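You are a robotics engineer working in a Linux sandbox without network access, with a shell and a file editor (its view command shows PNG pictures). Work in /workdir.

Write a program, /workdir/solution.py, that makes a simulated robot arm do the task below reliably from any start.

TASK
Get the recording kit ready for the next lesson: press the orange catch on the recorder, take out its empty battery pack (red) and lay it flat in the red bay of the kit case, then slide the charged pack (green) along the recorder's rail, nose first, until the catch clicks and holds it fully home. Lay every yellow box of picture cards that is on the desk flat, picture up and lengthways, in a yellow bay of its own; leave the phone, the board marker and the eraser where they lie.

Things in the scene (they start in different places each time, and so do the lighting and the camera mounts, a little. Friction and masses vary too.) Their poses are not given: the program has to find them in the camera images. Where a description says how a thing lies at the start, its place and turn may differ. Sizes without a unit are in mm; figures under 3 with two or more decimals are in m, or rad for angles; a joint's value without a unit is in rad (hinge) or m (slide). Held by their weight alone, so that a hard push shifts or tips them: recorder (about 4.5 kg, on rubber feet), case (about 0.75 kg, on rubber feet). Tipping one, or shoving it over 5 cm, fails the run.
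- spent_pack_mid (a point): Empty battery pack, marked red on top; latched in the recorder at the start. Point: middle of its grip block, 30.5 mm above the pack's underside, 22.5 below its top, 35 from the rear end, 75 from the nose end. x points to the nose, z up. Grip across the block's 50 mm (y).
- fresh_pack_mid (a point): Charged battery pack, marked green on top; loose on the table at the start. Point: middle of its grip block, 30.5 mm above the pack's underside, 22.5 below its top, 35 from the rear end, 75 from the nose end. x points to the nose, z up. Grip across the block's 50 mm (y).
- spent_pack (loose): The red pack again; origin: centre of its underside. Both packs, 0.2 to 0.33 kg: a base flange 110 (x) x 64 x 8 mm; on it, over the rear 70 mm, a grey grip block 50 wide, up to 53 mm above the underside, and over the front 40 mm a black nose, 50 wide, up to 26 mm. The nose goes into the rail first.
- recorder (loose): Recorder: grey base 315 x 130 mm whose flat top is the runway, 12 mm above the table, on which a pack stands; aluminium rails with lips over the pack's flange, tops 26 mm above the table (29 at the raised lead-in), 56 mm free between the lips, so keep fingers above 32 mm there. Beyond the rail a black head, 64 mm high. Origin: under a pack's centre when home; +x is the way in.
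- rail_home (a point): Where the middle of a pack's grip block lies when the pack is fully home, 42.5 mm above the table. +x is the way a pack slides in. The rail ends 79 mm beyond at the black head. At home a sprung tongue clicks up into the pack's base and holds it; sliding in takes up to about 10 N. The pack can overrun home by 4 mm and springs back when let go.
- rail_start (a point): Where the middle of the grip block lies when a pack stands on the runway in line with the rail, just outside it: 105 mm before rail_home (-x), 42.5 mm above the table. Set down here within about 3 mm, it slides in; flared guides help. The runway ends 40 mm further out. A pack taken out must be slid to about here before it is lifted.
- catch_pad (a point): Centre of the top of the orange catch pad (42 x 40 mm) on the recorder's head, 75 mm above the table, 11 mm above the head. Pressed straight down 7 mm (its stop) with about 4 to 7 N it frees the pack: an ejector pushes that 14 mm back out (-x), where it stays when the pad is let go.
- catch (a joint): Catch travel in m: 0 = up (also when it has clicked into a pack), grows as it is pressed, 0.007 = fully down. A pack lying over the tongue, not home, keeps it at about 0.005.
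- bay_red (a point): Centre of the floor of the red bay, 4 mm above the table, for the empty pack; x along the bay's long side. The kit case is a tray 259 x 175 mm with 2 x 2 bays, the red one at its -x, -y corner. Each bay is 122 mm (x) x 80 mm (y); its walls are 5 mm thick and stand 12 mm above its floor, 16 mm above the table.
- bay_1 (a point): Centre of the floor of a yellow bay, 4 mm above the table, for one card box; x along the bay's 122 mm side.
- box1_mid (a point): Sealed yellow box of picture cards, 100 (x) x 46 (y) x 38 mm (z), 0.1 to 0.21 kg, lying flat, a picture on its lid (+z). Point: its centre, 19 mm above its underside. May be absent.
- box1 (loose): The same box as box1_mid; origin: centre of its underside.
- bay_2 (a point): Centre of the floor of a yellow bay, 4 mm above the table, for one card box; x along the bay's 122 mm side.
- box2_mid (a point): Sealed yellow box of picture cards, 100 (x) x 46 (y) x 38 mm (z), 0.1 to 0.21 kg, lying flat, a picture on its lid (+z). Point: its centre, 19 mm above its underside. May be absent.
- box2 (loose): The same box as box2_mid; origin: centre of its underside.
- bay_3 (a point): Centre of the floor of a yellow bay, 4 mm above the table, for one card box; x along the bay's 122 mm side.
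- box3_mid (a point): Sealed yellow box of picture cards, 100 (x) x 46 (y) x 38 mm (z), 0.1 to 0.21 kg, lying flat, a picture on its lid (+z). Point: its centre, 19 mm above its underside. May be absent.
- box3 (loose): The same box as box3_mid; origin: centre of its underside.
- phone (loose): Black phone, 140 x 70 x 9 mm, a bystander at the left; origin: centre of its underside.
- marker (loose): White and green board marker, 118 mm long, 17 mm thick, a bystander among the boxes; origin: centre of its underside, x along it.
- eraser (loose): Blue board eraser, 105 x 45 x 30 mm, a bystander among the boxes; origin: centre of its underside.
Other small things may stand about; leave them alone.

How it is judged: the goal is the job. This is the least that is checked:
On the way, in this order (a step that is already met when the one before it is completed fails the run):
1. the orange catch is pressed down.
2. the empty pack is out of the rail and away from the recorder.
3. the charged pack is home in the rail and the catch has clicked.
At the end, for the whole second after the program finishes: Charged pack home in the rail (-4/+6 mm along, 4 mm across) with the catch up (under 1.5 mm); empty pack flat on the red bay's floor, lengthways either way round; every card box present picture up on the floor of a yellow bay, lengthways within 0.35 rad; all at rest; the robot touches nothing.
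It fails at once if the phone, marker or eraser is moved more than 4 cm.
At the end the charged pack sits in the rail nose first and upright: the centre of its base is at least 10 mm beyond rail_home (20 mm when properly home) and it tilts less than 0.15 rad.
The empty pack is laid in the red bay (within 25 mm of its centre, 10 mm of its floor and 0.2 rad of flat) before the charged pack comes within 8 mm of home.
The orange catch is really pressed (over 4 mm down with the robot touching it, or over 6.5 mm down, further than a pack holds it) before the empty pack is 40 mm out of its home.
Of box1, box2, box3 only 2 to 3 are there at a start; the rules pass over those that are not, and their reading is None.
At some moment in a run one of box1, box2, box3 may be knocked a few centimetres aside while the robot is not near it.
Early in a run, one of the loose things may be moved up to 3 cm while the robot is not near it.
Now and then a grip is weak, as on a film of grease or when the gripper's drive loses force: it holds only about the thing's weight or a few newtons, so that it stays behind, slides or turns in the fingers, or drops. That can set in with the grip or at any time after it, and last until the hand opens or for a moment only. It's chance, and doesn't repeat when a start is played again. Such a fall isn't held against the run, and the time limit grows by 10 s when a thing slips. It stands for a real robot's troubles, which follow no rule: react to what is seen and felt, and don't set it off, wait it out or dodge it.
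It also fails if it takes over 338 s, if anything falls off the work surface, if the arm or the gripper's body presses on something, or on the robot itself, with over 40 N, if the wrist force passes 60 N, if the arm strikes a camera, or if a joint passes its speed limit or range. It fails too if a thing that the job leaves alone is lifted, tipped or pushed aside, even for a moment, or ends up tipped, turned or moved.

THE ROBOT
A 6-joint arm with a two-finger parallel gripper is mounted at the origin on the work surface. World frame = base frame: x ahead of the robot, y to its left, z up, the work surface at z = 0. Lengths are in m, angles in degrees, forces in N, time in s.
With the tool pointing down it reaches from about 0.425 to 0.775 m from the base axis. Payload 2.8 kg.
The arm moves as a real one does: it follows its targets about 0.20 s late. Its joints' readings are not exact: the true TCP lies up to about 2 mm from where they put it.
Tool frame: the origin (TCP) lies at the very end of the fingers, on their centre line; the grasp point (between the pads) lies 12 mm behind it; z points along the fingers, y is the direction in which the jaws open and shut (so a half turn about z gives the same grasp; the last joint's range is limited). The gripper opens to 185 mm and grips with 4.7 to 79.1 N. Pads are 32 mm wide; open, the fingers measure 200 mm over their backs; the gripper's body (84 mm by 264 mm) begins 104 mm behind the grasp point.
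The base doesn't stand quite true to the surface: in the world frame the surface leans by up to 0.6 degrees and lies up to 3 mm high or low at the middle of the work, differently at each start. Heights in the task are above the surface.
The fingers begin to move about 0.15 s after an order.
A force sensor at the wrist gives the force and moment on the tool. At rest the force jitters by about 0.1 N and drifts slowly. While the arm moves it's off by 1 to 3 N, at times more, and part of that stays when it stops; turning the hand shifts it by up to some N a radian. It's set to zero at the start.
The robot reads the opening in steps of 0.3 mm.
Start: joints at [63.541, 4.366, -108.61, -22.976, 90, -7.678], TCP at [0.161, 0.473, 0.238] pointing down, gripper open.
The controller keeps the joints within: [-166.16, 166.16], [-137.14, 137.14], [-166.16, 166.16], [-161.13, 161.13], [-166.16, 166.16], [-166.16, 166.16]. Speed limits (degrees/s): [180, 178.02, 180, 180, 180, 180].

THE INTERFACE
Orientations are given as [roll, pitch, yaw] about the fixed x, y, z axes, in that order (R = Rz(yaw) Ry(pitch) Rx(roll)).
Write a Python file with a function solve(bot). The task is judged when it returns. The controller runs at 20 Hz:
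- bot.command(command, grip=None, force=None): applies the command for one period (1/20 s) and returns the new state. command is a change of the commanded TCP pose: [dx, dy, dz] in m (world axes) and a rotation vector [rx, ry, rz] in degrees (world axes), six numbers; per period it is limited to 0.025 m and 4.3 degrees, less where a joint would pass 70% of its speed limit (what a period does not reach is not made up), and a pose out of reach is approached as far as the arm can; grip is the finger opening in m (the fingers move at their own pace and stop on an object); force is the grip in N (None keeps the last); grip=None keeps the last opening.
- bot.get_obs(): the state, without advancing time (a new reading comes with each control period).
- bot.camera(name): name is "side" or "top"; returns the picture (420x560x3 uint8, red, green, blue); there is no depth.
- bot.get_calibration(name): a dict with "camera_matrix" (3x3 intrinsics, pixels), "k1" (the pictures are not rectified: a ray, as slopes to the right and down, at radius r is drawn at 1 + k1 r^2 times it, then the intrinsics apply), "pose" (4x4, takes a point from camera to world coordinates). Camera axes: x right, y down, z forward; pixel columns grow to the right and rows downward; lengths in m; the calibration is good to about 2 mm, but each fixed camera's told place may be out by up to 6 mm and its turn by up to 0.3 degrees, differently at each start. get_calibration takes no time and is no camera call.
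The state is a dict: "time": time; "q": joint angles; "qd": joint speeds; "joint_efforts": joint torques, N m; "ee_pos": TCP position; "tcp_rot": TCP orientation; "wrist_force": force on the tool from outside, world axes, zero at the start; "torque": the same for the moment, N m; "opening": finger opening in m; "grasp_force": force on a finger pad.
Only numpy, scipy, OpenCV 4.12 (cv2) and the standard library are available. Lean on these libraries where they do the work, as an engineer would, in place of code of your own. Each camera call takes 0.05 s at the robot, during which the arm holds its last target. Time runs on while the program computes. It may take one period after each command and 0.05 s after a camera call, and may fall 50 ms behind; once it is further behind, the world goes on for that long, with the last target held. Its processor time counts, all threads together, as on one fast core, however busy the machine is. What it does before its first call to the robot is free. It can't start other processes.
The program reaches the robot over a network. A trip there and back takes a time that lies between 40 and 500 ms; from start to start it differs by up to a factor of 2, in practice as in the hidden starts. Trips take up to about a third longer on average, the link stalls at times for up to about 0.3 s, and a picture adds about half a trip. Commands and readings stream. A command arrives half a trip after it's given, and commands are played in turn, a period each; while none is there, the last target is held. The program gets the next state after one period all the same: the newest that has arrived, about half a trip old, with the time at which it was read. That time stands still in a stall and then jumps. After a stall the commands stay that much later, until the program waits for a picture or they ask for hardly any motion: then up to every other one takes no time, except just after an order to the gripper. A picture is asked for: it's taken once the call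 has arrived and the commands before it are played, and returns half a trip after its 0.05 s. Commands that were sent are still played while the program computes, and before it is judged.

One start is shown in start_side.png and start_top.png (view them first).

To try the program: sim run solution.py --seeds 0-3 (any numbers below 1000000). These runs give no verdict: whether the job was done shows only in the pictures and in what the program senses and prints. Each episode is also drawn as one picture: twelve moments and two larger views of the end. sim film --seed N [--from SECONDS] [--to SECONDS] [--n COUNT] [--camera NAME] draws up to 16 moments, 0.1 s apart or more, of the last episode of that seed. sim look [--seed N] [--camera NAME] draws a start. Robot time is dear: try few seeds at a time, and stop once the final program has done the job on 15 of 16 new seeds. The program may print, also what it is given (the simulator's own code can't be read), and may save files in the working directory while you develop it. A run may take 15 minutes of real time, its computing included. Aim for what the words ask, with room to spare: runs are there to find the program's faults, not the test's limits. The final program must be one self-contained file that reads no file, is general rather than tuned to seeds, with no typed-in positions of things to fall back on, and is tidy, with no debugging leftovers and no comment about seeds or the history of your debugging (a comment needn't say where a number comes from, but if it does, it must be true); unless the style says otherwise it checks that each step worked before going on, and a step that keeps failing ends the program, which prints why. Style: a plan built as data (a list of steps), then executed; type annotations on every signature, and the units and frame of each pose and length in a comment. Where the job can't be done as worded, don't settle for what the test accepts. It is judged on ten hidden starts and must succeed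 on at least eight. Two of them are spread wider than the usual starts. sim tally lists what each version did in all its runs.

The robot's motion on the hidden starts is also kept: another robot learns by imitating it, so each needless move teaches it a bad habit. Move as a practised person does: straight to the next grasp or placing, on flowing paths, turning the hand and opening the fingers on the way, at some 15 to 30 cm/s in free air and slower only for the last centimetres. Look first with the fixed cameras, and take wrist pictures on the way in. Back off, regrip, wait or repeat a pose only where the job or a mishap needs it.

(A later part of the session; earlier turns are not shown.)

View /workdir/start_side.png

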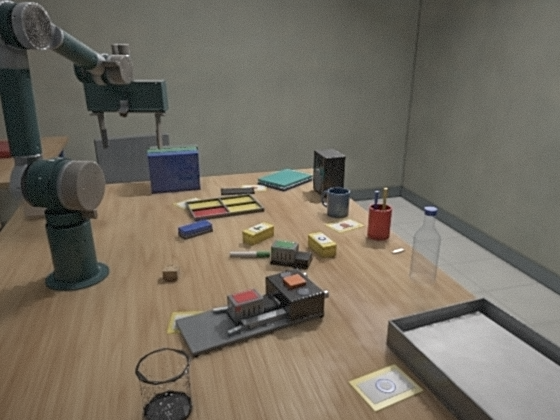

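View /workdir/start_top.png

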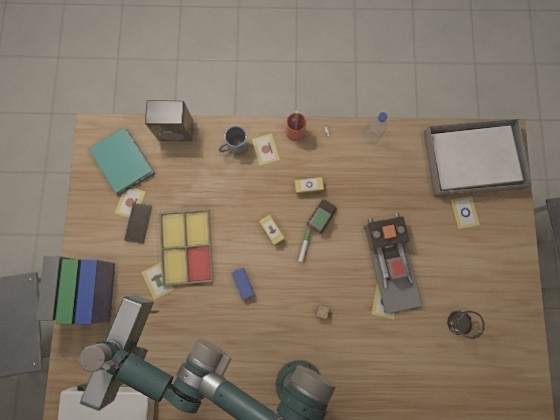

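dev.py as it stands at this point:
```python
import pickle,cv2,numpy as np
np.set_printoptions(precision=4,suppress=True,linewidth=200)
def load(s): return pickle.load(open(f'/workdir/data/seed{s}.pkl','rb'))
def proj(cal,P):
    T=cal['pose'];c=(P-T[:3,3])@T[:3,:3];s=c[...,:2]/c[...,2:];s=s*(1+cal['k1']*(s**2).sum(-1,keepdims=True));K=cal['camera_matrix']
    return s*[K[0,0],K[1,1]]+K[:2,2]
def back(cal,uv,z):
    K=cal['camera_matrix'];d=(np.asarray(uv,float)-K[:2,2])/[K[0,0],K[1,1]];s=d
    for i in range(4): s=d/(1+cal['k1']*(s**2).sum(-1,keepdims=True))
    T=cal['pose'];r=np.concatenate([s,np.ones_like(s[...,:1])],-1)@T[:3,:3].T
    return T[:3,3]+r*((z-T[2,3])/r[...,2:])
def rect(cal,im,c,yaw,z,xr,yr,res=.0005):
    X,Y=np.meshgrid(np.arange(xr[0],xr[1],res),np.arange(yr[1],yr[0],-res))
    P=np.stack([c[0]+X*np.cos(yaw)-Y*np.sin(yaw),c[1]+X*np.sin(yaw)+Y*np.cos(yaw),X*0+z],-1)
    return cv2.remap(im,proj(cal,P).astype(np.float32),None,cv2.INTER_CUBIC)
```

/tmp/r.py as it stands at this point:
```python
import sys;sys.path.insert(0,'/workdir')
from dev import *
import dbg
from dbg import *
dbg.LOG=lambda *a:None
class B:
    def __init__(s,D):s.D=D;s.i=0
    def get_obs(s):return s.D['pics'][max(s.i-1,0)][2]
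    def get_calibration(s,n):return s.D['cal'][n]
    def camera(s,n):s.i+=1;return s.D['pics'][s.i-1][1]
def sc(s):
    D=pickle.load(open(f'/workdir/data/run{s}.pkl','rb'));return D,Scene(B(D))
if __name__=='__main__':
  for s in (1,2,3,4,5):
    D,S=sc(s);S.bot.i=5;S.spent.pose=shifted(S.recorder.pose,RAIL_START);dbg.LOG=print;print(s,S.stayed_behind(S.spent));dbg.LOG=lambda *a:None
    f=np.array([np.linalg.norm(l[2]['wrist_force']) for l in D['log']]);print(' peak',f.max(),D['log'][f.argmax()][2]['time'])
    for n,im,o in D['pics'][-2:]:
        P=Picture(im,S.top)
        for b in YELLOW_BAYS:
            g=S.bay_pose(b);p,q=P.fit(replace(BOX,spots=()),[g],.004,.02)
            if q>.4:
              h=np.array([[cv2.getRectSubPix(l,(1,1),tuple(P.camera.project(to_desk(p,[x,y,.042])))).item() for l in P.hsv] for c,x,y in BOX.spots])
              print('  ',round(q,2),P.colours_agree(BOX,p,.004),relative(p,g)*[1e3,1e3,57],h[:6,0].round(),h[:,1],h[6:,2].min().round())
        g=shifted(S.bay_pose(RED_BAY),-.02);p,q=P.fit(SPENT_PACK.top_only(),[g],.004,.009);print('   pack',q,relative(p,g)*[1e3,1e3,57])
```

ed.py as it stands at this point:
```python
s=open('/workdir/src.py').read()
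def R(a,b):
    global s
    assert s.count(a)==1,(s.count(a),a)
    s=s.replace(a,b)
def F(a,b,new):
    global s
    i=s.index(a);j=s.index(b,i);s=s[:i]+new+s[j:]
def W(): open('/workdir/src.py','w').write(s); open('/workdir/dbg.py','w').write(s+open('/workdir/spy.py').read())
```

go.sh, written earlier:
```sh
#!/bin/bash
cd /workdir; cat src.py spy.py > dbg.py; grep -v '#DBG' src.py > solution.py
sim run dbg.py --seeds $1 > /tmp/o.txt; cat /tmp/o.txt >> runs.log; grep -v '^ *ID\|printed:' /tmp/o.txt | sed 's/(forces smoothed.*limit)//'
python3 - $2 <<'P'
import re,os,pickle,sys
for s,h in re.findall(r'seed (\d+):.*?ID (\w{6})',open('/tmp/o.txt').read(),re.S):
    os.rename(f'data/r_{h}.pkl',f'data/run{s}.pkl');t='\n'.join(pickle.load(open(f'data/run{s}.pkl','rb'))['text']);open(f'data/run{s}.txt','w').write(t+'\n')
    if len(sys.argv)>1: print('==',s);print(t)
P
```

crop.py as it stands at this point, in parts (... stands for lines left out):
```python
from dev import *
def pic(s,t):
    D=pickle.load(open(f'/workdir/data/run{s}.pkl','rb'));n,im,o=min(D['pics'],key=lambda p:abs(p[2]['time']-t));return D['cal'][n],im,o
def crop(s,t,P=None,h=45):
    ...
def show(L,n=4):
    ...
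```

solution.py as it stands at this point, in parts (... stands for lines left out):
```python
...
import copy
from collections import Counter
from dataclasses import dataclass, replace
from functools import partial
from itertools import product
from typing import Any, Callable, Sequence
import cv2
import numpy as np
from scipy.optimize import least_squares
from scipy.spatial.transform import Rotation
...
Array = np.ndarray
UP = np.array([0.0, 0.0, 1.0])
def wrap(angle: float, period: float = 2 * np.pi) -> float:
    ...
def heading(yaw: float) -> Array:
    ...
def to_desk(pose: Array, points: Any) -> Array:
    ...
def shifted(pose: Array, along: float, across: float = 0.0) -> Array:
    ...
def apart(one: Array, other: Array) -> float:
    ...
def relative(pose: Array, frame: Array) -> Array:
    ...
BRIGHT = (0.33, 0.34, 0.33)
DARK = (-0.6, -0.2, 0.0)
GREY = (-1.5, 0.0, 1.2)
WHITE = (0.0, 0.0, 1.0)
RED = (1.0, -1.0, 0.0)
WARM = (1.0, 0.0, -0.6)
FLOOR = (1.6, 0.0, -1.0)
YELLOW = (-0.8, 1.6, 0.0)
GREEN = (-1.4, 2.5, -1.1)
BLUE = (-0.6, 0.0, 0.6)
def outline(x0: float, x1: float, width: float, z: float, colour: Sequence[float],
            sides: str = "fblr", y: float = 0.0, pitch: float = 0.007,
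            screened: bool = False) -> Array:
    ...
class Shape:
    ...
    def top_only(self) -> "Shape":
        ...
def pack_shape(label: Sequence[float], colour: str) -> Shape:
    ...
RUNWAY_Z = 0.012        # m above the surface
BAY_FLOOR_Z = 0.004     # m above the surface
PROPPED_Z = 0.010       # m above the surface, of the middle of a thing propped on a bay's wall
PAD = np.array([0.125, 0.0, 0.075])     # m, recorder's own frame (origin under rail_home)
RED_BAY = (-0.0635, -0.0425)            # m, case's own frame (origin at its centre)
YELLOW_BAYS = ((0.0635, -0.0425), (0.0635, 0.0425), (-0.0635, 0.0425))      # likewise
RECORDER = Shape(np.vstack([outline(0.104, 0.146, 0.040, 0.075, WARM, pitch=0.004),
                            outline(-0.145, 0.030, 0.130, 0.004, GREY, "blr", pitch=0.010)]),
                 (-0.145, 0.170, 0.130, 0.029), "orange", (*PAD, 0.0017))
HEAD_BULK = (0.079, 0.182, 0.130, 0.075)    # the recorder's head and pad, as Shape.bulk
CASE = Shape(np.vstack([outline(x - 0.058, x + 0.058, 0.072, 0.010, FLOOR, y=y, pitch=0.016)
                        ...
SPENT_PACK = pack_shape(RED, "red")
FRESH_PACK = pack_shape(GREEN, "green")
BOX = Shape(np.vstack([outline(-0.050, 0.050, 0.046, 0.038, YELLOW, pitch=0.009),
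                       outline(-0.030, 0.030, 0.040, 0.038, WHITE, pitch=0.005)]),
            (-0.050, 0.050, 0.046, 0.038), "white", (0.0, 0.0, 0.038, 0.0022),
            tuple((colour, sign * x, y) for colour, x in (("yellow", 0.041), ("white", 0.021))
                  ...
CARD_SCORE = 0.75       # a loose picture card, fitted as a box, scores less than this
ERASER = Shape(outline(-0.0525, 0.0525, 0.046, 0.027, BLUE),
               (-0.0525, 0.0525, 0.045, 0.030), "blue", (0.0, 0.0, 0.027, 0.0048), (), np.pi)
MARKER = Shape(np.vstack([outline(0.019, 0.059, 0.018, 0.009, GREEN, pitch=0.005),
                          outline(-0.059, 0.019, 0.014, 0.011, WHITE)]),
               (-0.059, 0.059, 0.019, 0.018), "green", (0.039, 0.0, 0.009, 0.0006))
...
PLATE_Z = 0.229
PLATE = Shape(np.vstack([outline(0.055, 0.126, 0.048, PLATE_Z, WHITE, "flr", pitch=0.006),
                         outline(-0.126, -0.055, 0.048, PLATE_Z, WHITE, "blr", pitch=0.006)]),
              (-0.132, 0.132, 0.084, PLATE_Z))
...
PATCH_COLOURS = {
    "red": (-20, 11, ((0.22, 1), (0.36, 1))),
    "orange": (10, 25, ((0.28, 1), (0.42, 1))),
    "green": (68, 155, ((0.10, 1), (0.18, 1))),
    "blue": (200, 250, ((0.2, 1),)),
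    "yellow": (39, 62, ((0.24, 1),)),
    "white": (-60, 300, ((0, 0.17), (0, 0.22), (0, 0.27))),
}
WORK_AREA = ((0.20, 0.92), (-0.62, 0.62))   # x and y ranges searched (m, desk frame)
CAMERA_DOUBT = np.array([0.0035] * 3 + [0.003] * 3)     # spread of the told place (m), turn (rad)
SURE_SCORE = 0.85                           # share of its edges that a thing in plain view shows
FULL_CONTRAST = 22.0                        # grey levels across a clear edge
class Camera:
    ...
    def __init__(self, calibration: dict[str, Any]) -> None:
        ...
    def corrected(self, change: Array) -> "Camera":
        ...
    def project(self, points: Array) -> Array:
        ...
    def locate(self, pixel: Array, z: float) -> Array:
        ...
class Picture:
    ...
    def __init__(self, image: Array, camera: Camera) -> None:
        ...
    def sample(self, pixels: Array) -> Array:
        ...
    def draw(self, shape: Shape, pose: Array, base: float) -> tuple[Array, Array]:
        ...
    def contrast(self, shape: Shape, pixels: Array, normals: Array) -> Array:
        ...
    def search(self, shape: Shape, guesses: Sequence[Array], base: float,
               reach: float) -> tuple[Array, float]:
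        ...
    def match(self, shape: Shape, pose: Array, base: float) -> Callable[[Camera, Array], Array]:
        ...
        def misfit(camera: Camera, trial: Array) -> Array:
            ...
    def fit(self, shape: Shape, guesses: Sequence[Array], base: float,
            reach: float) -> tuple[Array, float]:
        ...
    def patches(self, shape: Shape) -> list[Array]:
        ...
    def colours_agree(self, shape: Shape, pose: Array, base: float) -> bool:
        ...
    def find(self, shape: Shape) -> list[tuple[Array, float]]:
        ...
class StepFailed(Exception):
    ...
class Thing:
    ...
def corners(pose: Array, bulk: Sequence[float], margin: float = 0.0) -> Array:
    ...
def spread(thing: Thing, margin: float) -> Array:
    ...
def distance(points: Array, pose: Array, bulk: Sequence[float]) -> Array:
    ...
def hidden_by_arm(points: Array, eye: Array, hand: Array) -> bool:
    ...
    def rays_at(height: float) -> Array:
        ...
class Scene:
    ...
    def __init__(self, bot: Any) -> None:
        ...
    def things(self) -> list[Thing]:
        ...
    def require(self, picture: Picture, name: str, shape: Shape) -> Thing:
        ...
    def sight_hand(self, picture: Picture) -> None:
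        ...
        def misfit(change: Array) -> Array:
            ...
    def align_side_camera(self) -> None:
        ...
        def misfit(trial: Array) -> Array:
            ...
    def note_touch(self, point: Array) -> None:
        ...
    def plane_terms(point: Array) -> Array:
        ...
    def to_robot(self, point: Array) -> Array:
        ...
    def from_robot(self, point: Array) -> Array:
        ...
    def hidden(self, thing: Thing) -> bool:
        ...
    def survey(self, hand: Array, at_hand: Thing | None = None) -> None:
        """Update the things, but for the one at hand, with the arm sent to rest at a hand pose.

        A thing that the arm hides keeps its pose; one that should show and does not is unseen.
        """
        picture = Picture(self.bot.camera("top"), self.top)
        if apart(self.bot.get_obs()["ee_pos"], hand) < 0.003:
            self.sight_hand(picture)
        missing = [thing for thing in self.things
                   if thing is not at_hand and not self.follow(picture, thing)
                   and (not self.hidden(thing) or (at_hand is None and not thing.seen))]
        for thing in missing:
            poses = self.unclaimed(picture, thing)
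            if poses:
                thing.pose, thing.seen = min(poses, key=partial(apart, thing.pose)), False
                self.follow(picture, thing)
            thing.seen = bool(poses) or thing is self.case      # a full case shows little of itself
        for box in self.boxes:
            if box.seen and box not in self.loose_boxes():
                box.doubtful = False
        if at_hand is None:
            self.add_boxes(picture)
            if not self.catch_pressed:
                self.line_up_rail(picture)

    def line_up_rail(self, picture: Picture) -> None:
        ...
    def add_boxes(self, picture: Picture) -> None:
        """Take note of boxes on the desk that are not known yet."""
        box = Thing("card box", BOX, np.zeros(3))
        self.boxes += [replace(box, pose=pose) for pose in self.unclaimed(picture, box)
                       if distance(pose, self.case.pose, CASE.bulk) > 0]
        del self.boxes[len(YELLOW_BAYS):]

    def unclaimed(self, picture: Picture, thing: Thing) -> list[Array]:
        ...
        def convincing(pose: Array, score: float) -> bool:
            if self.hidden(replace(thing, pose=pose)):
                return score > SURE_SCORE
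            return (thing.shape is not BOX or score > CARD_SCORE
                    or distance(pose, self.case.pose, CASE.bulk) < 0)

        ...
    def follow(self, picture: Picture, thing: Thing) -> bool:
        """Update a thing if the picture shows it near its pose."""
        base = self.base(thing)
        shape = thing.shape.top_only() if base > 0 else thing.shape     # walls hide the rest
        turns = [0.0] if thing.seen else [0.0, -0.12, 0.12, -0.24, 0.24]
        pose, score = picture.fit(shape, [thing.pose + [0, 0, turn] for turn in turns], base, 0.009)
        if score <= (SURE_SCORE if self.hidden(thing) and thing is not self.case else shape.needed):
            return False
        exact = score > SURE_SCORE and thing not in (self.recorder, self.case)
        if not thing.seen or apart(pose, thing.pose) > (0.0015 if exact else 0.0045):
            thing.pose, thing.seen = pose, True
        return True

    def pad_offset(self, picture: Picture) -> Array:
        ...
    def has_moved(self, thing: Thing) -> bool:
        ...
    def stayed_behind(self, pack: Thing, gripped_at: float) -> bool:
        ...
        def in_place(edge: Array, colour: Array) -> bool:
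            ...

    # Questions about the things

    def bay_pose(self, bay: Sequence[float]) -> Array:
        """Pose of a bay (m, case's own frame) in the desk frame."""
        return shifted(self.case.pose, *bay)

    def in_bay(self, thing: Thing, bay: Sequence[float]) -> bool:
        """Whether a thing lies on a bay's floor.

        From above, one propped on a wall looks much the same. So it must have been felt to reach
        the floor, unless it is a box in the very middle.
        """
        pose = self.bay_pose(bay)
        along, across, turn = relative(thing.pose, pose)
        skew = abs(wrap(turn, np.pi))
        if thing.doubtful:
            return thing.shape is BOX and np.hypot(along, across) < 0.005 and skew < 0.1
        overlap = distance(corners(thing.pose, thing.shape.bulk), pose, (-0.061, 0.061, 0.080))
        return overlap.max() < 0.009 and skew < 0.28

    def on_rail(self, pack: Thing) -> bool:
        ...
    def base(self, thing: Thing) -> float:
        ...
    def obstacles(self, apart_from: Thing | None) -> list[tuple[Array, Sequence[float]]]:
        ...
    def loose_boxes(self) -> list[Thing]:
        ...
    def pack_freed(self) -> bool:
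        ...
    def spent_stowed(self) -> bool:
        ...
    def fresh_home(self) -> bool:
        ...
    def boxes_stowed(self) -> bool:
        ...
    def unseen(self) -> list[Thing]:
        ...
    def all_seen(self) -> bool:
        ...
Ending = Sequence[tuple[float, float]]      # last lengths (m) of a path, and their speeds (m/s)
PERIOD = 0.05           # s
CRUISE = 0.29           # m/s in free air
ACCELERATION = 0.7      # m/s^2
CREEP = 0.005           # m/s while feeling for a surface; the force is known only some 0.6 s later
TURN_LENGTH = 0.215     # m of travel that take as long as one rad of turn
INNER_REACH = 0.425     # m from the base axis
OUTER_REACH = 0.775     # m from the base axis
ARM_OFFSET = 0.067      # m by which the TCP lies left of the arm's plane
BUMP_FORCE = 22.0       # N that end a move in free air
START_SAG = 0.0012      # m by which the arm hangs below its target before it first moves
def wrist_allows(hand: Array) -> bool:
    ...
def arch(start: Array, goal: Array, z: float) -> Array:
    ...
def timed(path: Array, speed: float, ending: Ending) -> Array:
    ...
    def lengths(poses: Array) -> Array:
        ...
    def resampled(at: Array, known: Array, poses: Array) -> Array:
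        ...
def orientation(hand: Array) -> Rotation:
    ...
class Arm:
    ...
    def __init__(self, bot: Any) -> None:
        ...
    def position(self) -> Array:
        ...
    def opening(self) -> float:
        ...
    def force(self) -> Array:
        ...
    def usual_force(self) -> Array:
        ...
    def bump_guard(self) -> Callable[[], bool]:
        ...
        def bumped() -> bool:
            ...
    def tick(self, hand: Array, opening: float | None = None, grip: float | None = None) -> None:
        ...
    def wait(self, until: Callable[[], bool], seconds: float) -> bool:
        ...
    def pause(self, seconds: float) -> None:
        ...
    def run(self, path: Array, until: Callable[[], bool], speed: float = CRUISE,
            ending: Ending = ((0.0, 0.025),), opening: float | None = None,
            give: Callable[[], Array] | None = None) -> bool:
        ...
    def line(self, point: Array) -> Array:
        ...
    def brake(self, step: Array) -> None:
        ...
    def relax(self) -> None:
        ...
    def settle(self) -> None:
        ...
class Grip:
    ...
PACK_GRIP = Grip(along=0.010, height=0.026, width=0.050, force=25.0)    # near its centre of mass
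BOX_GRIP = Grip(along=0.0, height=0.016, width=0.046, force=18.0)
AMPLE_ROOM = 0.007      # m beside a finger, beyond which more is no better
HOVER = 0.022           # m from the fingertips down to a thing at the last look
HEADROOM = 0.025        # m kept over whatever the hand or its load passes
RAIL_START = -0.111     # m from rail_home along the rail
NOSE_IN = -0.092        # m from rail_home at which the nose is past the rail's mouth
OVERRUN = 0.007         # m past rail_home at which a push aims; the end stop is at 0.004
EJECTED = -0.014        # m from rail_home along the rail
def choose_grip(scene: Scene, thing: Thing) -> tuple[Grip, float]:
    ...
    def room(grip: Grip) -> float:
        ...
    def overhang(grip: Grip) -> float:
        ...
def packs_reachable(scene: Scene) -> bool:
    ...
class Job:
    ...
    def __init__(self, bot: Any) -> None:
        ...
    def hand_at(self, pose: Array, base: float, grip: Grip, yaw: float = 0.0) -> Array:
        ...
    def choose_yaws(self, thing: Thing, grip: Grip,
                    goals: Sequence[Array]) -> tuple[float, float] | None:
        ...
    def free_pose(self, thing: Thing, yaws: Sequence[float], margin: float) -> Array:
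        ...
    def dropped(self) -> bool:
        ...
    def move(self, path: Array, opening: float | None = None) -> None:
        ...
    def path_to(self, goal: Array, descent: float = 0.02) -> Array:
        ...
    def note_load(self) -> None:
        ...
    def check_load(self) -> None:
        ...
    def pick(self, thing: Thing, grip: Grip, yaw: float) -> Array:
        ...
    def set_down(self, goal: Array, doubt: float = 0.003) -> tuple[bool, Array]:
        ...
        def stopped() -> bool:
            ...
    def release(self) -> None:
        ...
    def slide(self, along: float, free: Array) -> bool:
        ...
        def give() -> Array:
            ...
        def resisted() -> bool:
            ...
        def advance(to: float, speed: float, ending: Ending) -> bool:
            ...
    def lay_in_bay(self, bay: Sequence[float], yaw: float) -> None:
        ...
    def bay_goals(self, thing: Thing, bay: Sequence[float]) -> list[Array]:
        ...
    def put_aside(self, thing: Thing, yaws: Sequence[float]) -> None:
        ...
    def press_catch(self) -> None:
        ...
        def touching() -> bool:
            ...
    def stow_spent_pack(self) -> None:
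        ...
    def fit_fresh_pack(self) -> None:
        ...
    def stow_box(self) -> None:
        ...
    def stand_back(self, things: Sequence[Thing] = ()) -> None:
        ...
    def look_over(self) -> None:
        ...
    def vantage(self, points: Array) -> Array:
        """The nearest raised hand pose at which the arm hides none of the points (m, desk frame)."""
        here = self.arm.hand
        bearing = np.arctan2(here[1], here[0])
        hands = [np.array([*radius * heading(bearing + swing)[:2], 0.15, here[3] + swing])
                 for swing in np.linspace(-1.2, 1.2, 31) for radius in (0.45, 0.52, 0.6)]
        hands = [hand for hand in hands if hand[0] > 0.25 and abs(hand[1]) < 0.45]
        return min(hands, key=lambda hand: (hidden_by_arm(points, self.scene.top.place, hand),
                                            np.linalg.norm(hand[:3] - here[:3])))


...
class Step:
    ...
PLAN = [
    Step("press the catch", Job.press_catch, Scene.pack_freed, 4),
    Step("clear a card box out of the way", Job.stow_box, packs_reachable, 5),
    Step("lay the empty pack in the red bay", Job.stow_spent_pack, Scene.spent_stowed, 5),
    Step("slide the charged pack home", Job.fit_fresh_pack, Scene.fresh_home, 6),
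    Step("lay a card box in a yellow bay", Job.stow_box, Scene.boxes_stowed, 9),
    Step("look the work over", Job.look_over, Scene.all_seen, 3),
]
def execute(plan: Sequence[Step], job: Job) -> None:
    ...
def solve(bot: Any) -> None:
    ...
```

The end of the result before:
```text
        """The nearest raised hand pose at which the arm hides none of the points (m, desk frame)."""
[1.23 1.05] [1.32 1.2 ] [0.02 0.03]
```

```bash
cd /workdir; sed -i 's/The nearest raised hand pose at which the arm hides none of the points (m, desk frame)/The nearest raised hand pose at which the arm hides no point (m, desk frame)/' src.py; grep -v '#DBG' src.py > solution.py
cat > ends.py <<'E'
import sys,glob,os,cv2,numpy as np
L=[]
for s in range(int(sys.argv[1]),int(sys.argv[2])+1):
    im=cv2.imread(max(glob.glob(f'pics/film_*_{s}.png'),key=os.path.getmtime));b=im[-450:]
    c=cv2.resize(np.hstack([b[170:345,140:470],b[165:340,760:1010]]),None,fx=1.7,fy=1.7,interpolation=2);cv2.putText(c,str(s),(5,25),0,.9,(255,255,255),2);L.append(c)
cv2.imwrite('/tmp/e.png',np.vstack([np.hstack(L[i:i+2]) for i in range(0,len(L),2)]))
E
sim run solution.py --seeds 100-107 | tee final1.log | grep -v 'drawn\|printed' | sed 's/(forces smoothed.*limit)//'; python3 ends.py 100 107
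```

View /tmp/e.png

```text
seed 100: ran (59.05 s, 0.59 s of it while the program computed)
  peaks : {'wrist_N': 24.47, 'joint_speed': 0.38}
    The kit is ready, with 3 card boxes.
seed 101: ran (53.43 s, 0.6 s of it while the program computed)
  peaks : {'wrist_N': 29.11, 'joint_speed': 0.4}
    The kit is ready, with 2 card boxes.
seed 102: ran (61.08 s, 0.6 s of it while the program computed)
  peaks : {'wrist_N': 20.55, 'joint_speed': 0.57}
    Trying to lay the empty pack in the red bay: the empty pack slid in the fingers.
    The kit is ready, with 2 card boxes.
seed 103: ran (58.48 s, 0.54 s of it while the program computed)
  peaks : {'wrist_N': 27.46, 'joint_speed': 0.36}
    The kit is ready, with 2 card boxes.
seed 104: ran (58.08 s, 0.78 s of it while the program computed)
  peaks : {'wrist_N': 26.76, 'joint_speed': 0.42}
    Trying to lay a card box in a yellow bay: the card box slipped out of the fingers.
    The kit is ready, with 2 card boxes.
seed 105: ran (62.28 s, 0.84 s of it while the program computed)
  peaks : {'wrist_N': 37.15, 'joint_speed': 0.56}
    Trying to slide the charged pack home: the charged pack has been moved.
    The kit is ready, with 2 card boxes.
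seed 106: ran (58.89 s, 0.45 s of it while the program computed)
  peaks : {'wrist_N': 31.85, 'joint_speed': 0.57}
    The kit is ready, with 3 card boxes.
seed 107: ran (64.83 s, 0.8 s of it while the program computed)
  peaks : {'wrist_N': 44.06, 'joint_speed': 0.57}
    The kit is ready, with 2 card boxes.
8 run
```

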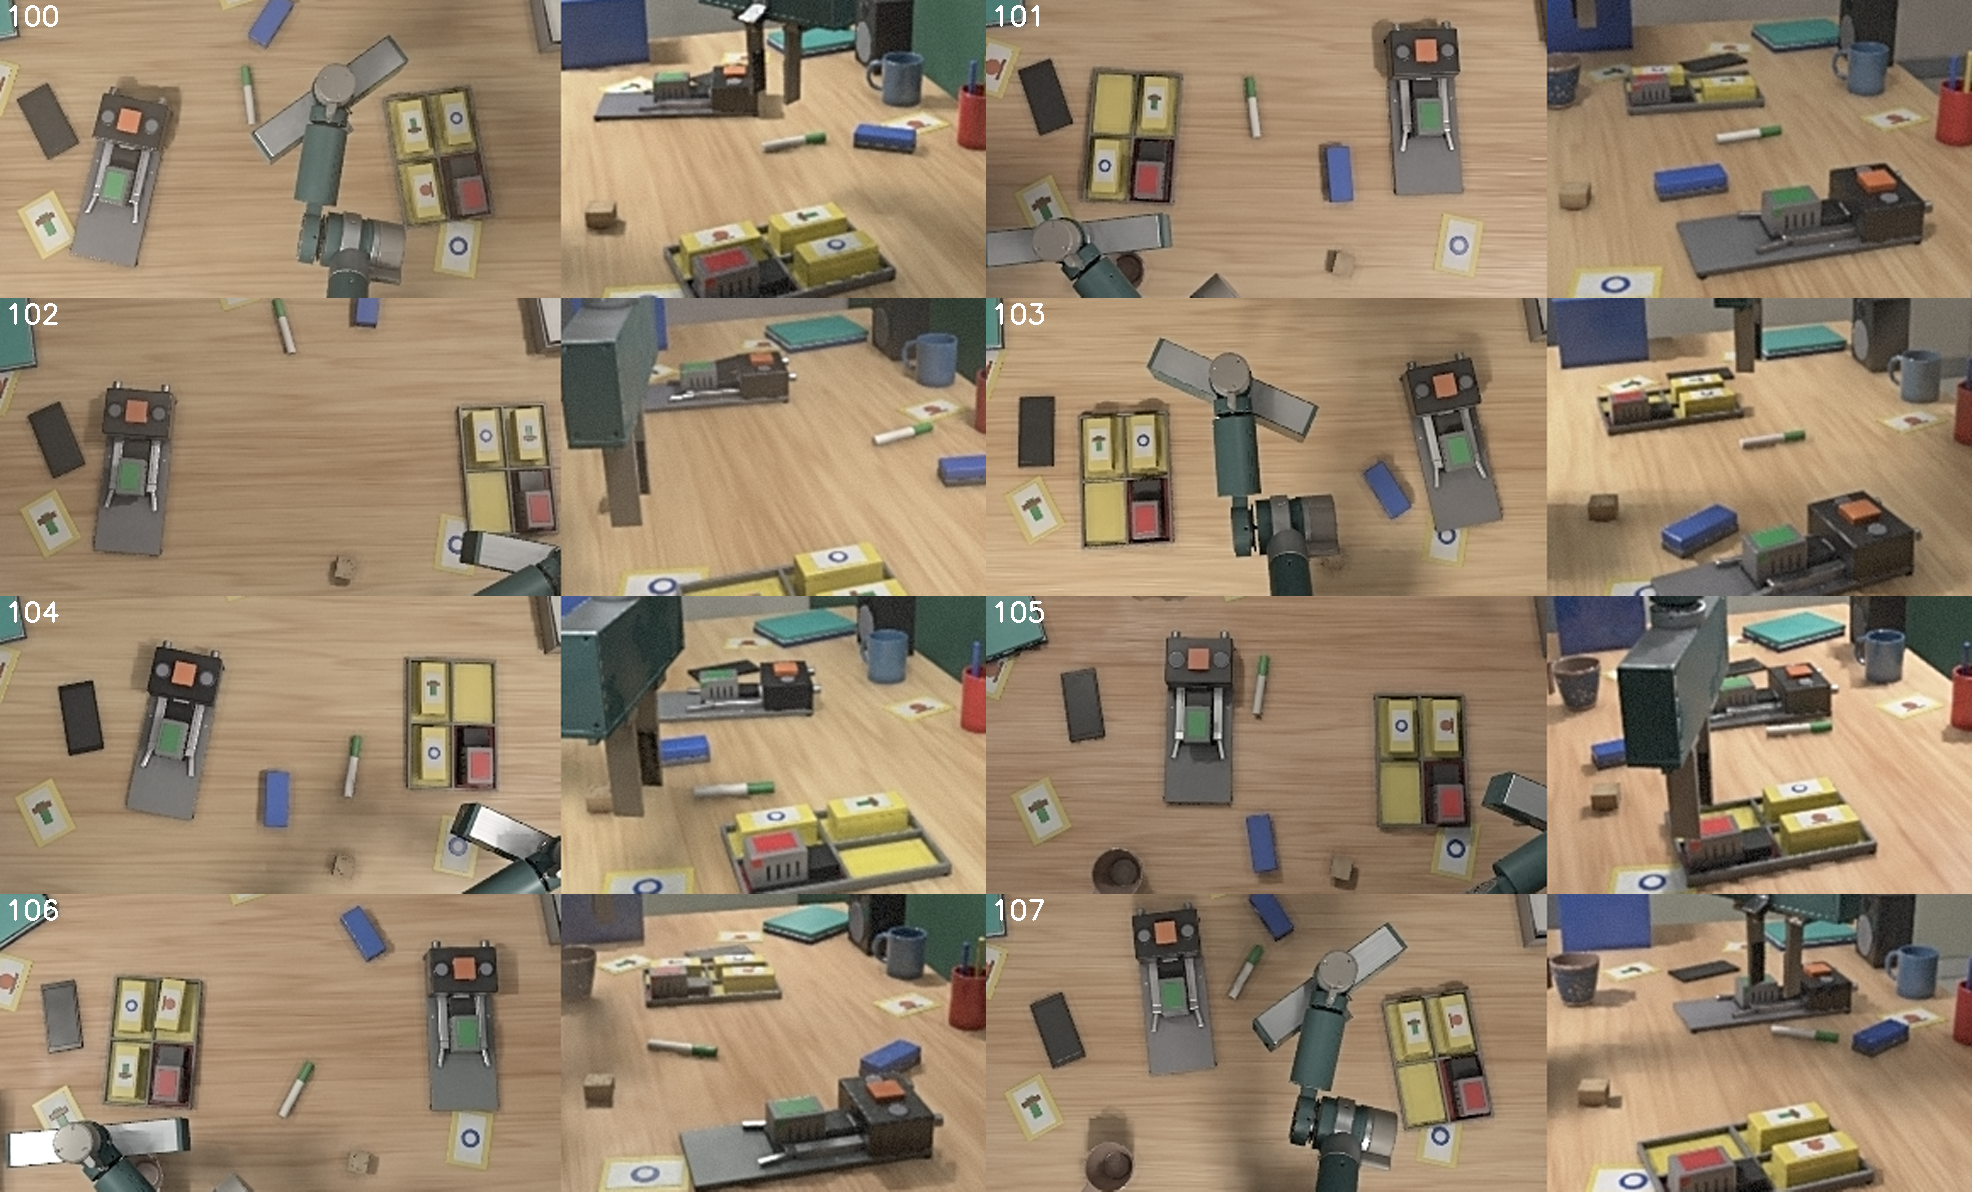

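```bash
cd /workdir; ./go.sh 107 v | grep -v 'plate\|gripped' | cut -c1-150; python3 - <<'E'
from dev import *
D=pickle.load(open('data/run107.pkl','rb'));f=np.array([np.linalg.norm(l[2]['wrist_force']) for l in D['log']]);t=np.array([l[2]['time'] for l in D['log']])
from scipy.signal import find_peaks
print([(round(t[i],1),round(f[i])) for i in find_peaks(f,height=14,distance=30)[0]])
E
```

```text
seed 107: ran (64.6 s, 0.85 s of it while the program computed)
  peaks : {'wrist_N': 41.99, 'joint_speed': 0.57}
    The kit is ready, with 2 card boxes.
seed 107 drawn, picture: /workdir/pics/film_66_107.png
1 run
== 107
  0.51 rail [ 1.19  0.51 -0.2 ]
  1.21 STEP press the catch
  7.14 press 6.713531830917025 16.4537917242859
  7.14 touch [674.7  238.18  -1.22] expected 0.0
  7.14 STEP lay the empty pack in the red bay
  7.14 pick empty pack [0.54 0.21 0.11] Grip(along=0.01, height=0.026, width=0.05, force=25.0, gap=0.012, turn=0.0) [0.55 0.22 0.04 0.11]
 10.95 slid [30.35  3.4  -0.26] [3.12 0.65 8.12]
 11.49 lag 4.0 18
 16.73 landed [ 0.25 -0.18  1.56] [-0.47  1.68  4.79]
 16.78 touch [ 365.1  -353.61    1.03] expected -0.5
 17.38 saw kit case [-1.99  0.2  -0.62] [-2.   -0.09] 0.7
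 17.38 STEP slide the charged pack home
 17.43 pick charged pack [ 0.54 -0.07  2.6 ] Grip(along=0.01, height=0.026, width=0.05, force=25.0, gap=0.014, turn=0.0) [ 0.53 -0.06  0.03 -0.54]
 21.58 saw empty pack [-0.09 -2.27  0.06] [ 0.25 -2.26] 1.0
 25.29 landed [ 0.59 -0.05 -0.09] [-1.63  0.7   5.26]
 28.60 saw charged pack [-1.53 -0.93 -0.92] [ 1.13 -1.39] 0.87
 28.77 STEP slide the charged pack home
 28.77 pick charged pack [ 0.54 -0.07  1.69] Grip(along=0.01, height=0.026, width=0.05, force=25.0, gap=0.014, turn=0.0) [ 0.54 -0.05  0.03  1.69]
 38.33 landed [0.58 0.25 0.19] [-1.47 -0.77  6.41]
 42.42 slid [-3.3  -0.32 -0.24] [-12.93  -2.36   5.08]
 43.00 STEP lay a card box in a yellow bay
 43.00 pick card box [0.49 0.06 0.26] Grip(along=0.0, height=0.016, width=0.046, force=18.0, gap=0.014, turn=0.0) [0.49 0.07 0.02 0.26]
 46.48 saw charged pack [ 0.07 -0.39  0.83] [ 0.11 -0.38] 1.0
 46.62 saw card box [-0.  0.  0.] [-0. -0.] 1.0
 46.62 missing card box True [ 0.68 -0.11  1.  ]
 50.62 landed [0.25 0.01 0.19] [-1.08  1.77  4.05]
 50.67 touch [ 489.35 -249.85    0.68] expected 0.5
 51.23 STEP lay a card box in a yellow bay
 51.23 pick card box [ 0.68 -0.11  1.  ] Grip(along=0.0, height=0.016, width=0.046, force=18.0, gap=0.014, turn=0.0) [ 0.68 -0.1   0.02  1.  ]
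 59.01 landed [ 0.35 -0.09  0.76] [-0.84  1.51  4.07]
 59.09 touch [ 502.02 -333.33    1.51] expected 0.8
 59.87 STEP look the work over
 63.04 saw card box [ 0.97 -3.83 -0.14] [ 1.53 -3.64] 0.99
 63.04 saw card box [ 1.15 -2.72  0.52] [ 1.54 -2.52] 0.97

[(np.float64(7.5), 21), (np.float64(10.0), 15), (np.float64(39.3), 24), (np.float64(42.5), 35)]
```

```bash
cd /workdir; sim run solution.py --seeds 108-115 | tee final2.log | grep -v 'drawn\|printed' | sed 's/(forces smoothed.*limit)//'; python3 ends.py 108 115; sim tally | tail -5; grep -n 'LOG\|DBG\|seed\|open(' solution.py
```

View /tmp/e.png

```text
seed 108: ran (75.1 s, 0.57 s of it while the program computed)
  peaks : {'wrist_N': 39.5, 'joint_speed': 0.59}
    Trying to lay the empty pack in the red bay: the empty pack slid in the fingers.
    Trying to lay the empty pack in the red bay: the empty pack met something before it was down.
    The kit is ready, with 3 card boxes.
seed 109: ran (55.47 s, 0.58 s of it while the program computed)
  peaks : {'wrist_N': 28.49, 'joint_speed': 0.32}
    The kit is ready, with 2 card boxes.
seed 110: ran (52.26 s, 0.41 s of it while the program computed)
  peaks : {'wrist_N': 33.26, 'joint_speed': 0.36}
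    The kit is ready, with 2 card boxes.
seed 111: ran (59.48 s, 0.76 s of it while the program computed)
  peaks : {'wrist_N': 35.66, 'joint_speed': 0.54}
    The kit is ready, with 3 card boxes.
seed 112: ran (60.33 s, 0.57 s of it while the program computed)
  peaks : {'wrist_N': 23.87, 'joint_speed': 0.44}
    The kit is ready, with 3 card boxes.
seed 113: ran (64.53 s, 0.83 s of it while the program computed)
  peaks : {'wrist_N': 23.54, 'joint_speed': 0.33}
    The kit is ready, with 3 card boxes.
seed 114: ran (57.05 s, 0.77 s of it while the program computed)
  peaks : {'wrist_N': 31.59, 'joint_speed': 0.31}
    The kit is ready, with 2 card boxes.
seed 115: ran (63.85 s, 1.26 s of it while the program computed)
  peaks : {'wrist_N': 35.58, 'joint_speed': 0.61}
    Trying to slide the charged pack home: the charged pack slipped out of the fingers.
    Trying to lay the empty pack in the red bay: the empty pack met something before it was down.
    Stopped: the empty pack is nowhere to be seen the right way up.
8 run
version 9, dbg.py: 4 runs, on seeds 22-25; peak wrist force 64 N, highest fall 61 mm, largest shift of a thing to be left alone 8 mm
version 10, dbg.py: 4 runs, on seeds 22,24-26; peak wrist force 49 N, highest fall 51 mm, largest shift of a thing to be left alone 8 mm
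version 11, dbg.py: 2 runs, on seeds 0,20; peak wrist force 51 N, highest fall 0 mm, largest shift of a thing to be left alone 0 mm
version 12, solution.py as it stands: 16 runs, on seeds 100-115; peak wrist force 44 N, highest fall 1 mm, largest shift of a thing to be left alone 0 mm
version 13, dbg.py: 1 runs, on seeds 107; peak wrist force 42 N, highest fall 0 mm, largest shift of a thing to be left alone 0 mm
```

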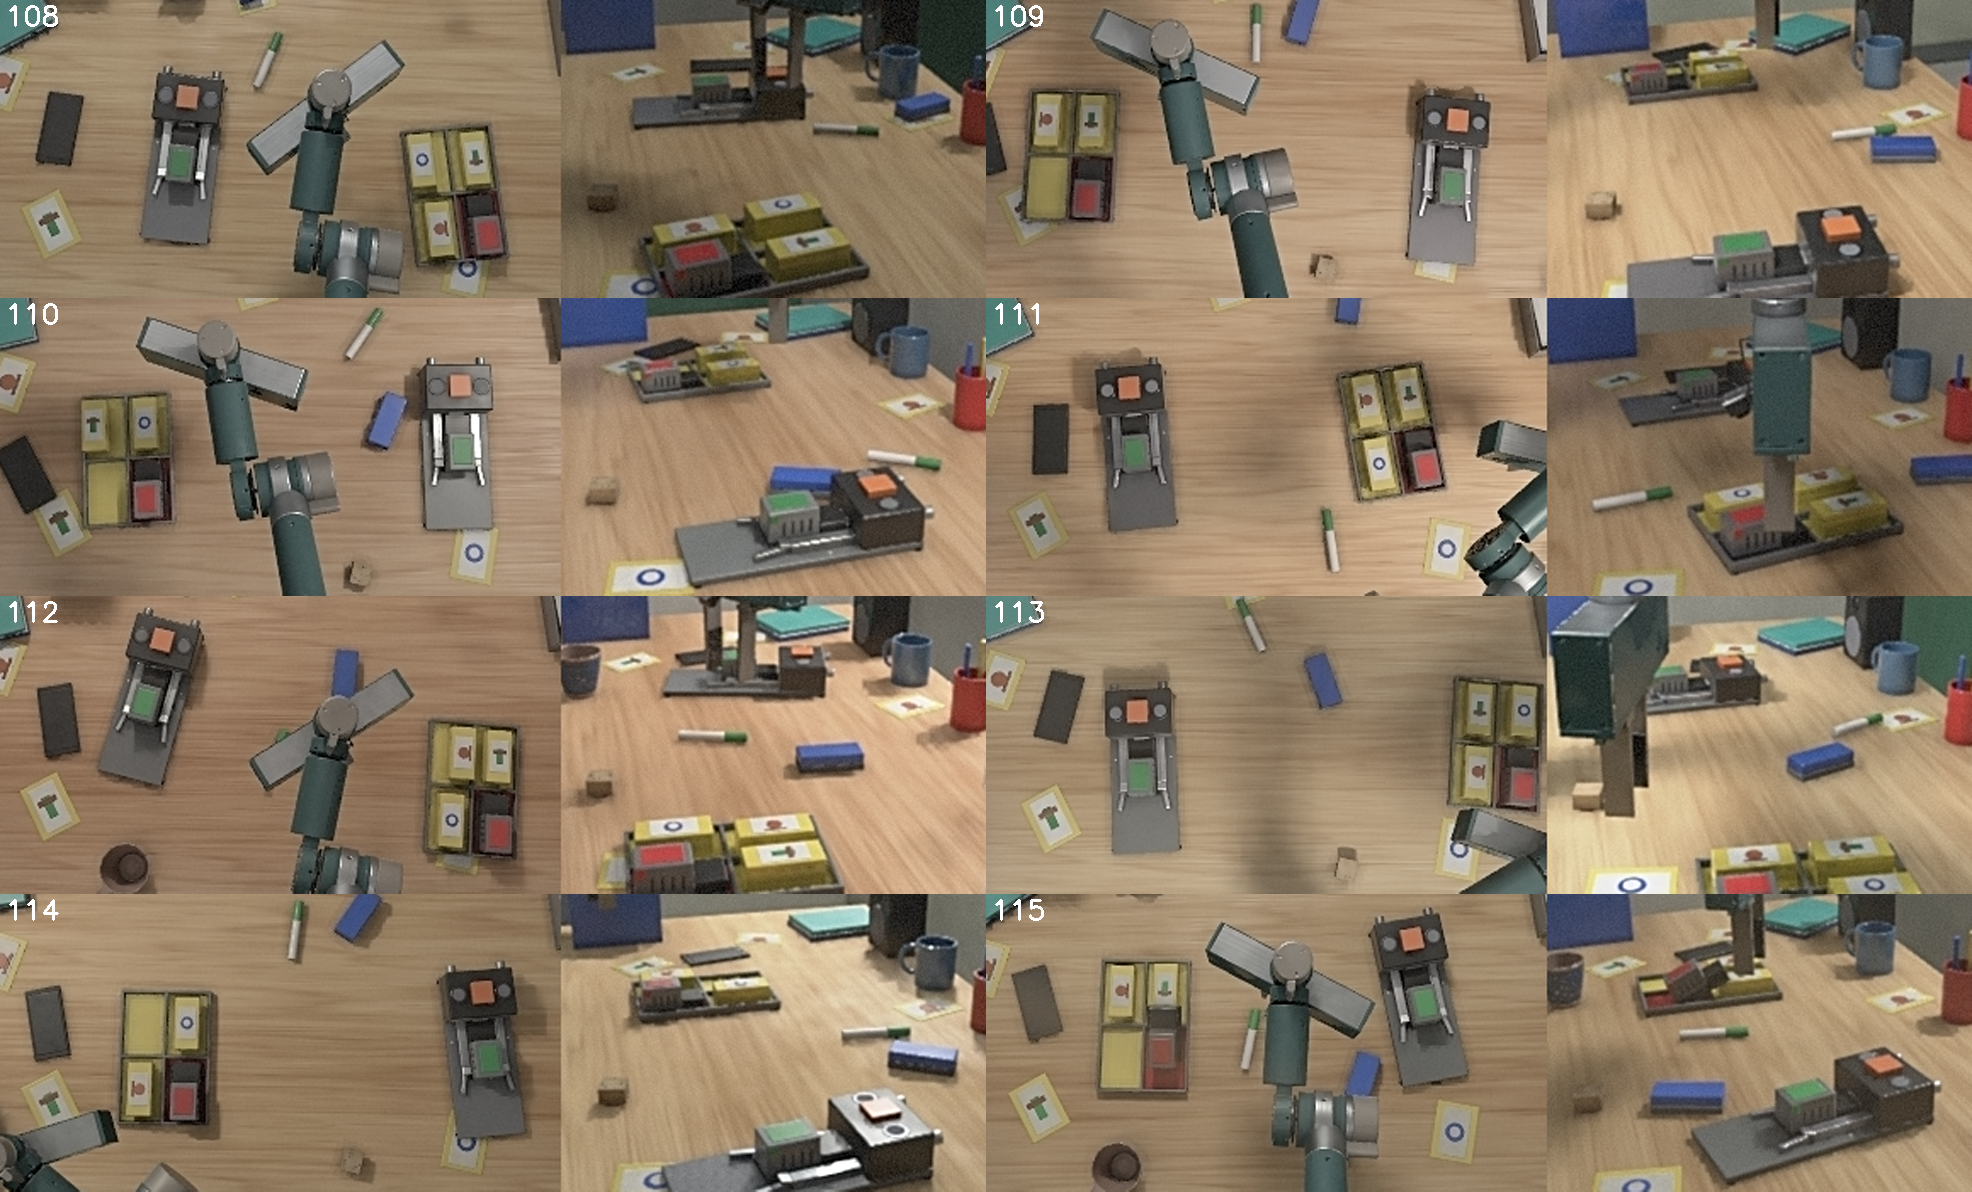

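```bash
cd /workdir; cp solution.py /tmp/tested.py; f=$(sim film --seed 115 --from 30 --to 58 --n 12 --camera top | sed 's/.*: //'); cp $f /tmp/f.png; python3 -c "
import cv2,numpy as np
im=cv2.imread('/tmp/f.png');print(im.shape);h,w=im.shape[:2];cv2.imwrite('/tmp/f.png',cv2.resize(im,None,fx=1.6,fy=1.6,interpolation=2))"
cat > /tmp/d.py <<'E'
import sys;sys.path.insert(0,'/tmp')
from r import *
import re
n=0;res=Counter()
for s in [*range(1,22),107]:
    D,S=sc(s);g=shifted(S.bay_pose(RED_BAY),-.02)
    for nm,im,o in D['pics']:
        if nm!='top':continue
        for k,f in(('plain',im),('haze',(im*.55+85).astype(np.uint8))):
            P=Picture(f,S.top);p,q=Picture(im,S.top).fit(SPENT_PACK.top_only(),[g],.004,.009)
            if q<.95:continue
            q=P.fit(SPENT_PACK.top_only(),[p],.004,.009)[1];F=P.find(SPENT_PACK)
            res[k,'followed' if q>.48 else 'lost','none' if not F else 'flip' if abs(relative(F[0][0],p)[2])>2 else 'off' if apart(F[0][0],p)>.006 else 'ok']+=1
print(res)
E
python3 /tmp/d.py
```

View /tmp/f.png

```text
(675, 1200, 3)
Counter({('plain', 'followed', 'ok'): 129, ('haze', 'followed', 'none'): 58, ('haze', 'lost', 'none'): 47, ('haze', 'followed', 'ok'): 39, ('plain', 'followed', 'flip'): 18, ('haze', 'followed', 'flip'): 4, ('plain', 'followed', 'none'): 1})
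```

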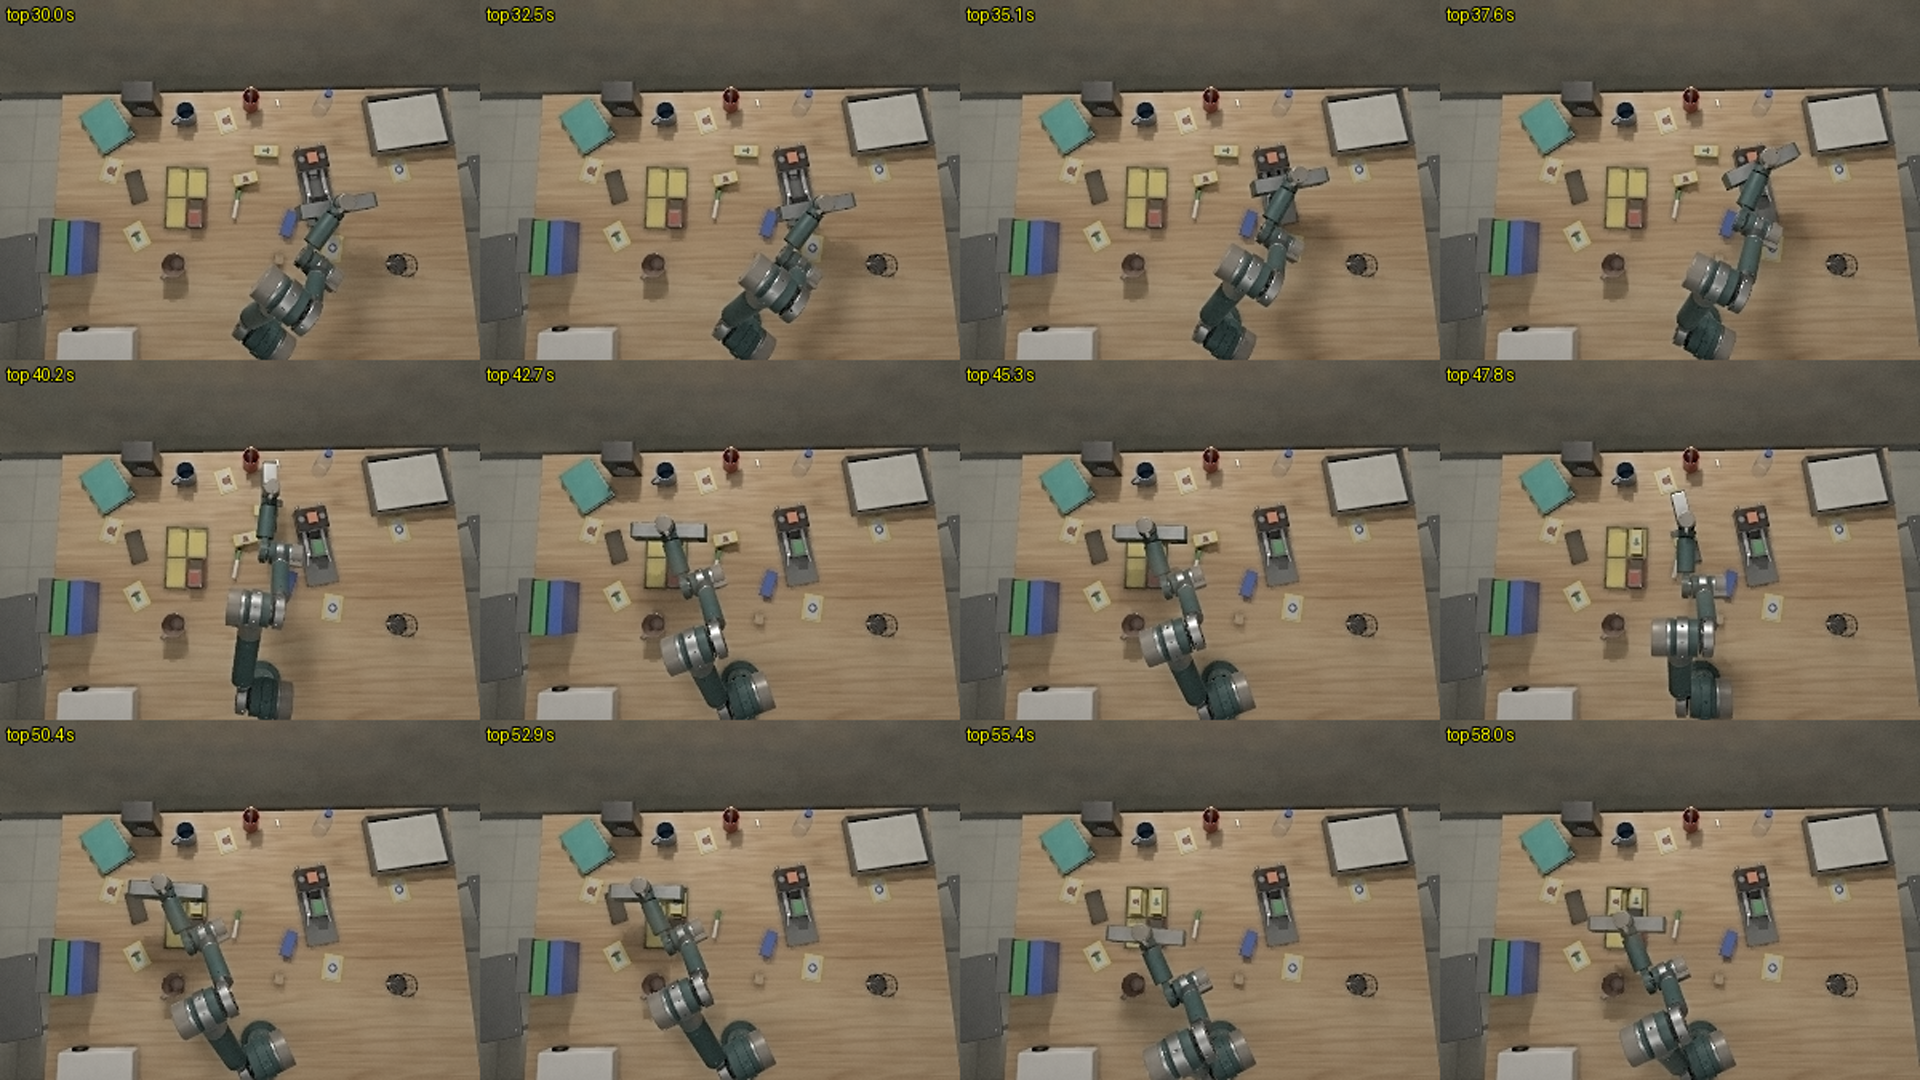

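```bash
cd /workdir; python3 - <<'E'
from ed import *
R('''                thing.pose, thing.seen = min(poses, key=partial(apart, thing.pose)), False
''','''                pose = min(poses, key=partial(apart, thing.pose))
                if thing in (self.spent, self.fresh) and self.over_case(pose):
                    # A dark wall can pass for the nose, so the pack keeps the way it pointed.
                    pose[2] = thing.pose[2] + wrap(pose[2] - thing.pose[2], np.pi)
                thing.pose, thing.seen = pose, False
''')
R('''        turns = [0.0] if''','''        if thing is self.spent and self.spent_stowed():
            shape = replace(shape, spots=())    # it was felt to land there; glare may pale it
        turns = [0.0] if''')
R('''    def in_bay(''','''    def over_case(self, pose: Array) -> bool:
        """Whether a pose lies within the case's outline."""
        return distance(pose, self.case.pose, CASE.bulk) < 0

    def in_bay(''')
R("if distance(pose, self.case.pose, CASE.bulk) > 0]","if not self.over_case(pose)]")
R('''(thing.shape is not BOX or score > CARD_SCORE
                    or distance(pose, self.case.pose, CASE.bulk) < 0)''',"thing.shape is not BOX or score > CARD_SCORE or self.over_case(pose)")
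W()
E
grep -v '#DBG' src.py > solution.py; diff /tmp/tested.py solution.py
cat > /tmp/rep.py <<'E'
import sys,pickle,numpy as np;sys.path[:0]=['/tmp','/workdir']
from collections import Counter
import tested,solution
class Rp:
    def __init__(s,D):s.D=D;s.i=s.k=0;s.o=D['pics'][0][2];s.err=0
    def get_obs(s):return s.o
    def get_calibration(s,n):return s.D['cal'][n]
    def camera(s,n):m,im,s.o=s.D['pics'][s.k];s.k+=1;assert m==n;return im
    def command(s,c,g=None,f=None):r,h,s.o=s.D['log'][s.i];s.i+=1;s.err=max(s.err,abs(r-c).max());assert g==h;return s.o
L=lambda s:pickle.load(open(f'/workdir/data/run{s}.pkl','rb'))
b=Rp(L(107));solution.solve(b);print('replayed',b.i,'of',len(b.D['log']),'max diff',b.err)
for M in(tested,solution):
    res=Counter()
    for s in [*range(2,22),107]:
        D=L(s);S=M.Scene(Rp(D));g=M.shifted(S.bay_pose(M.RED_BAY),-.02);S.boxes=[];S.bystanders=[]
        for nm,im,o in D['pics']:
            if nm!='top':continue
            p,q=M.Picture(im,S.top).fit(M.SPENT_PACK.top_only(),[g],.004,.009);S.bot.o=o;S.spent.pose=p
            if q<.95 or S.hidden(S.spent):continue
            for k,f,off in(('refind',im,.025),('glare',(im*.6+[82,76,66]).astype(np.uint8),0)):
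                S.bot.camera=lambda n:f;S.spent.pose=M.shifted(p,off,off);S.spent.seen=False;S.survey(np.zeros(4),S.fresh)
                res[k,'unseen' if not S.spent.seen else 'ok' if S.spent_stowed() else 'WRONG']+=1
    print(M.__name__,sorted(res.items()))
E
python3 /tmp/rep.py; mkdir -p dev; mv crop.py dbg.py dev.py ed.py ends.py go.sh grab.py inject*.py part?.py pp.py probe.py spy.py src.py tr.py *.log data dev/; rm -rf __pycache__; ls
```

```text
510c510,514
<                 thing.pose, thing.seen = min(poses, key=partial(apart, thing.pose)), False
---
>                 pose = min(poses, key=partial(apart, thing.pose))
>                 if thing in (self.spent, self.fresh) and self.over_case(pose):
>                     # A dark wall can pass for the nose, so the pack keeps the way it pointed.
>                     pose[2] = thing.pose[2] + wrap(pose[2] - thing.pose[2], np.pi)
>                 thing.pose, thing.seen = pose, False
534c538
<                        if distance(pose, self.case.pose, CASE.bulk) > 0]
---
>                        if not self.over_case(pose)]
542,543c546
<             return (thing.shape is not BOX or score > CARD_SCORE
<                     or distance(pose, self.case.pose, CASE.bulk) < 0)
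---
>             return thing.shape is not BOX or score > CARD_SCORE or self.over_case(pose)
553a557,558
>         if thing is self.spent and self.spent_stowed():
>             shape = replace(shape, spots=())    # it was felt to land there; glare may pale it
607a613,616
> 
>     def over_case(self, pose: Array) -> bool:
>         """Whether a pose lies within the case's outline."""
>         return distance(pose, self.case.pose, CASE.bulk) < 0
The kit is ready, with 2 card boxes.
replayed 1027 of 1027 max diff 0
tested [(('glare', 'ok'), 8), (('glare', 'unseen'), 116), (('refind', 'WRONG'), 14), (('refind', 'ok'), 108), (('refind', 'unseen'), 2)]
solution [(('glare', 'ok'), 123), (('glare', 'unseen'), 1), (('refind', 'ok'), 122), (('refind', 'unseen'), 2)]
dev
pics
solution.py
start_side.png
start_top.png
```

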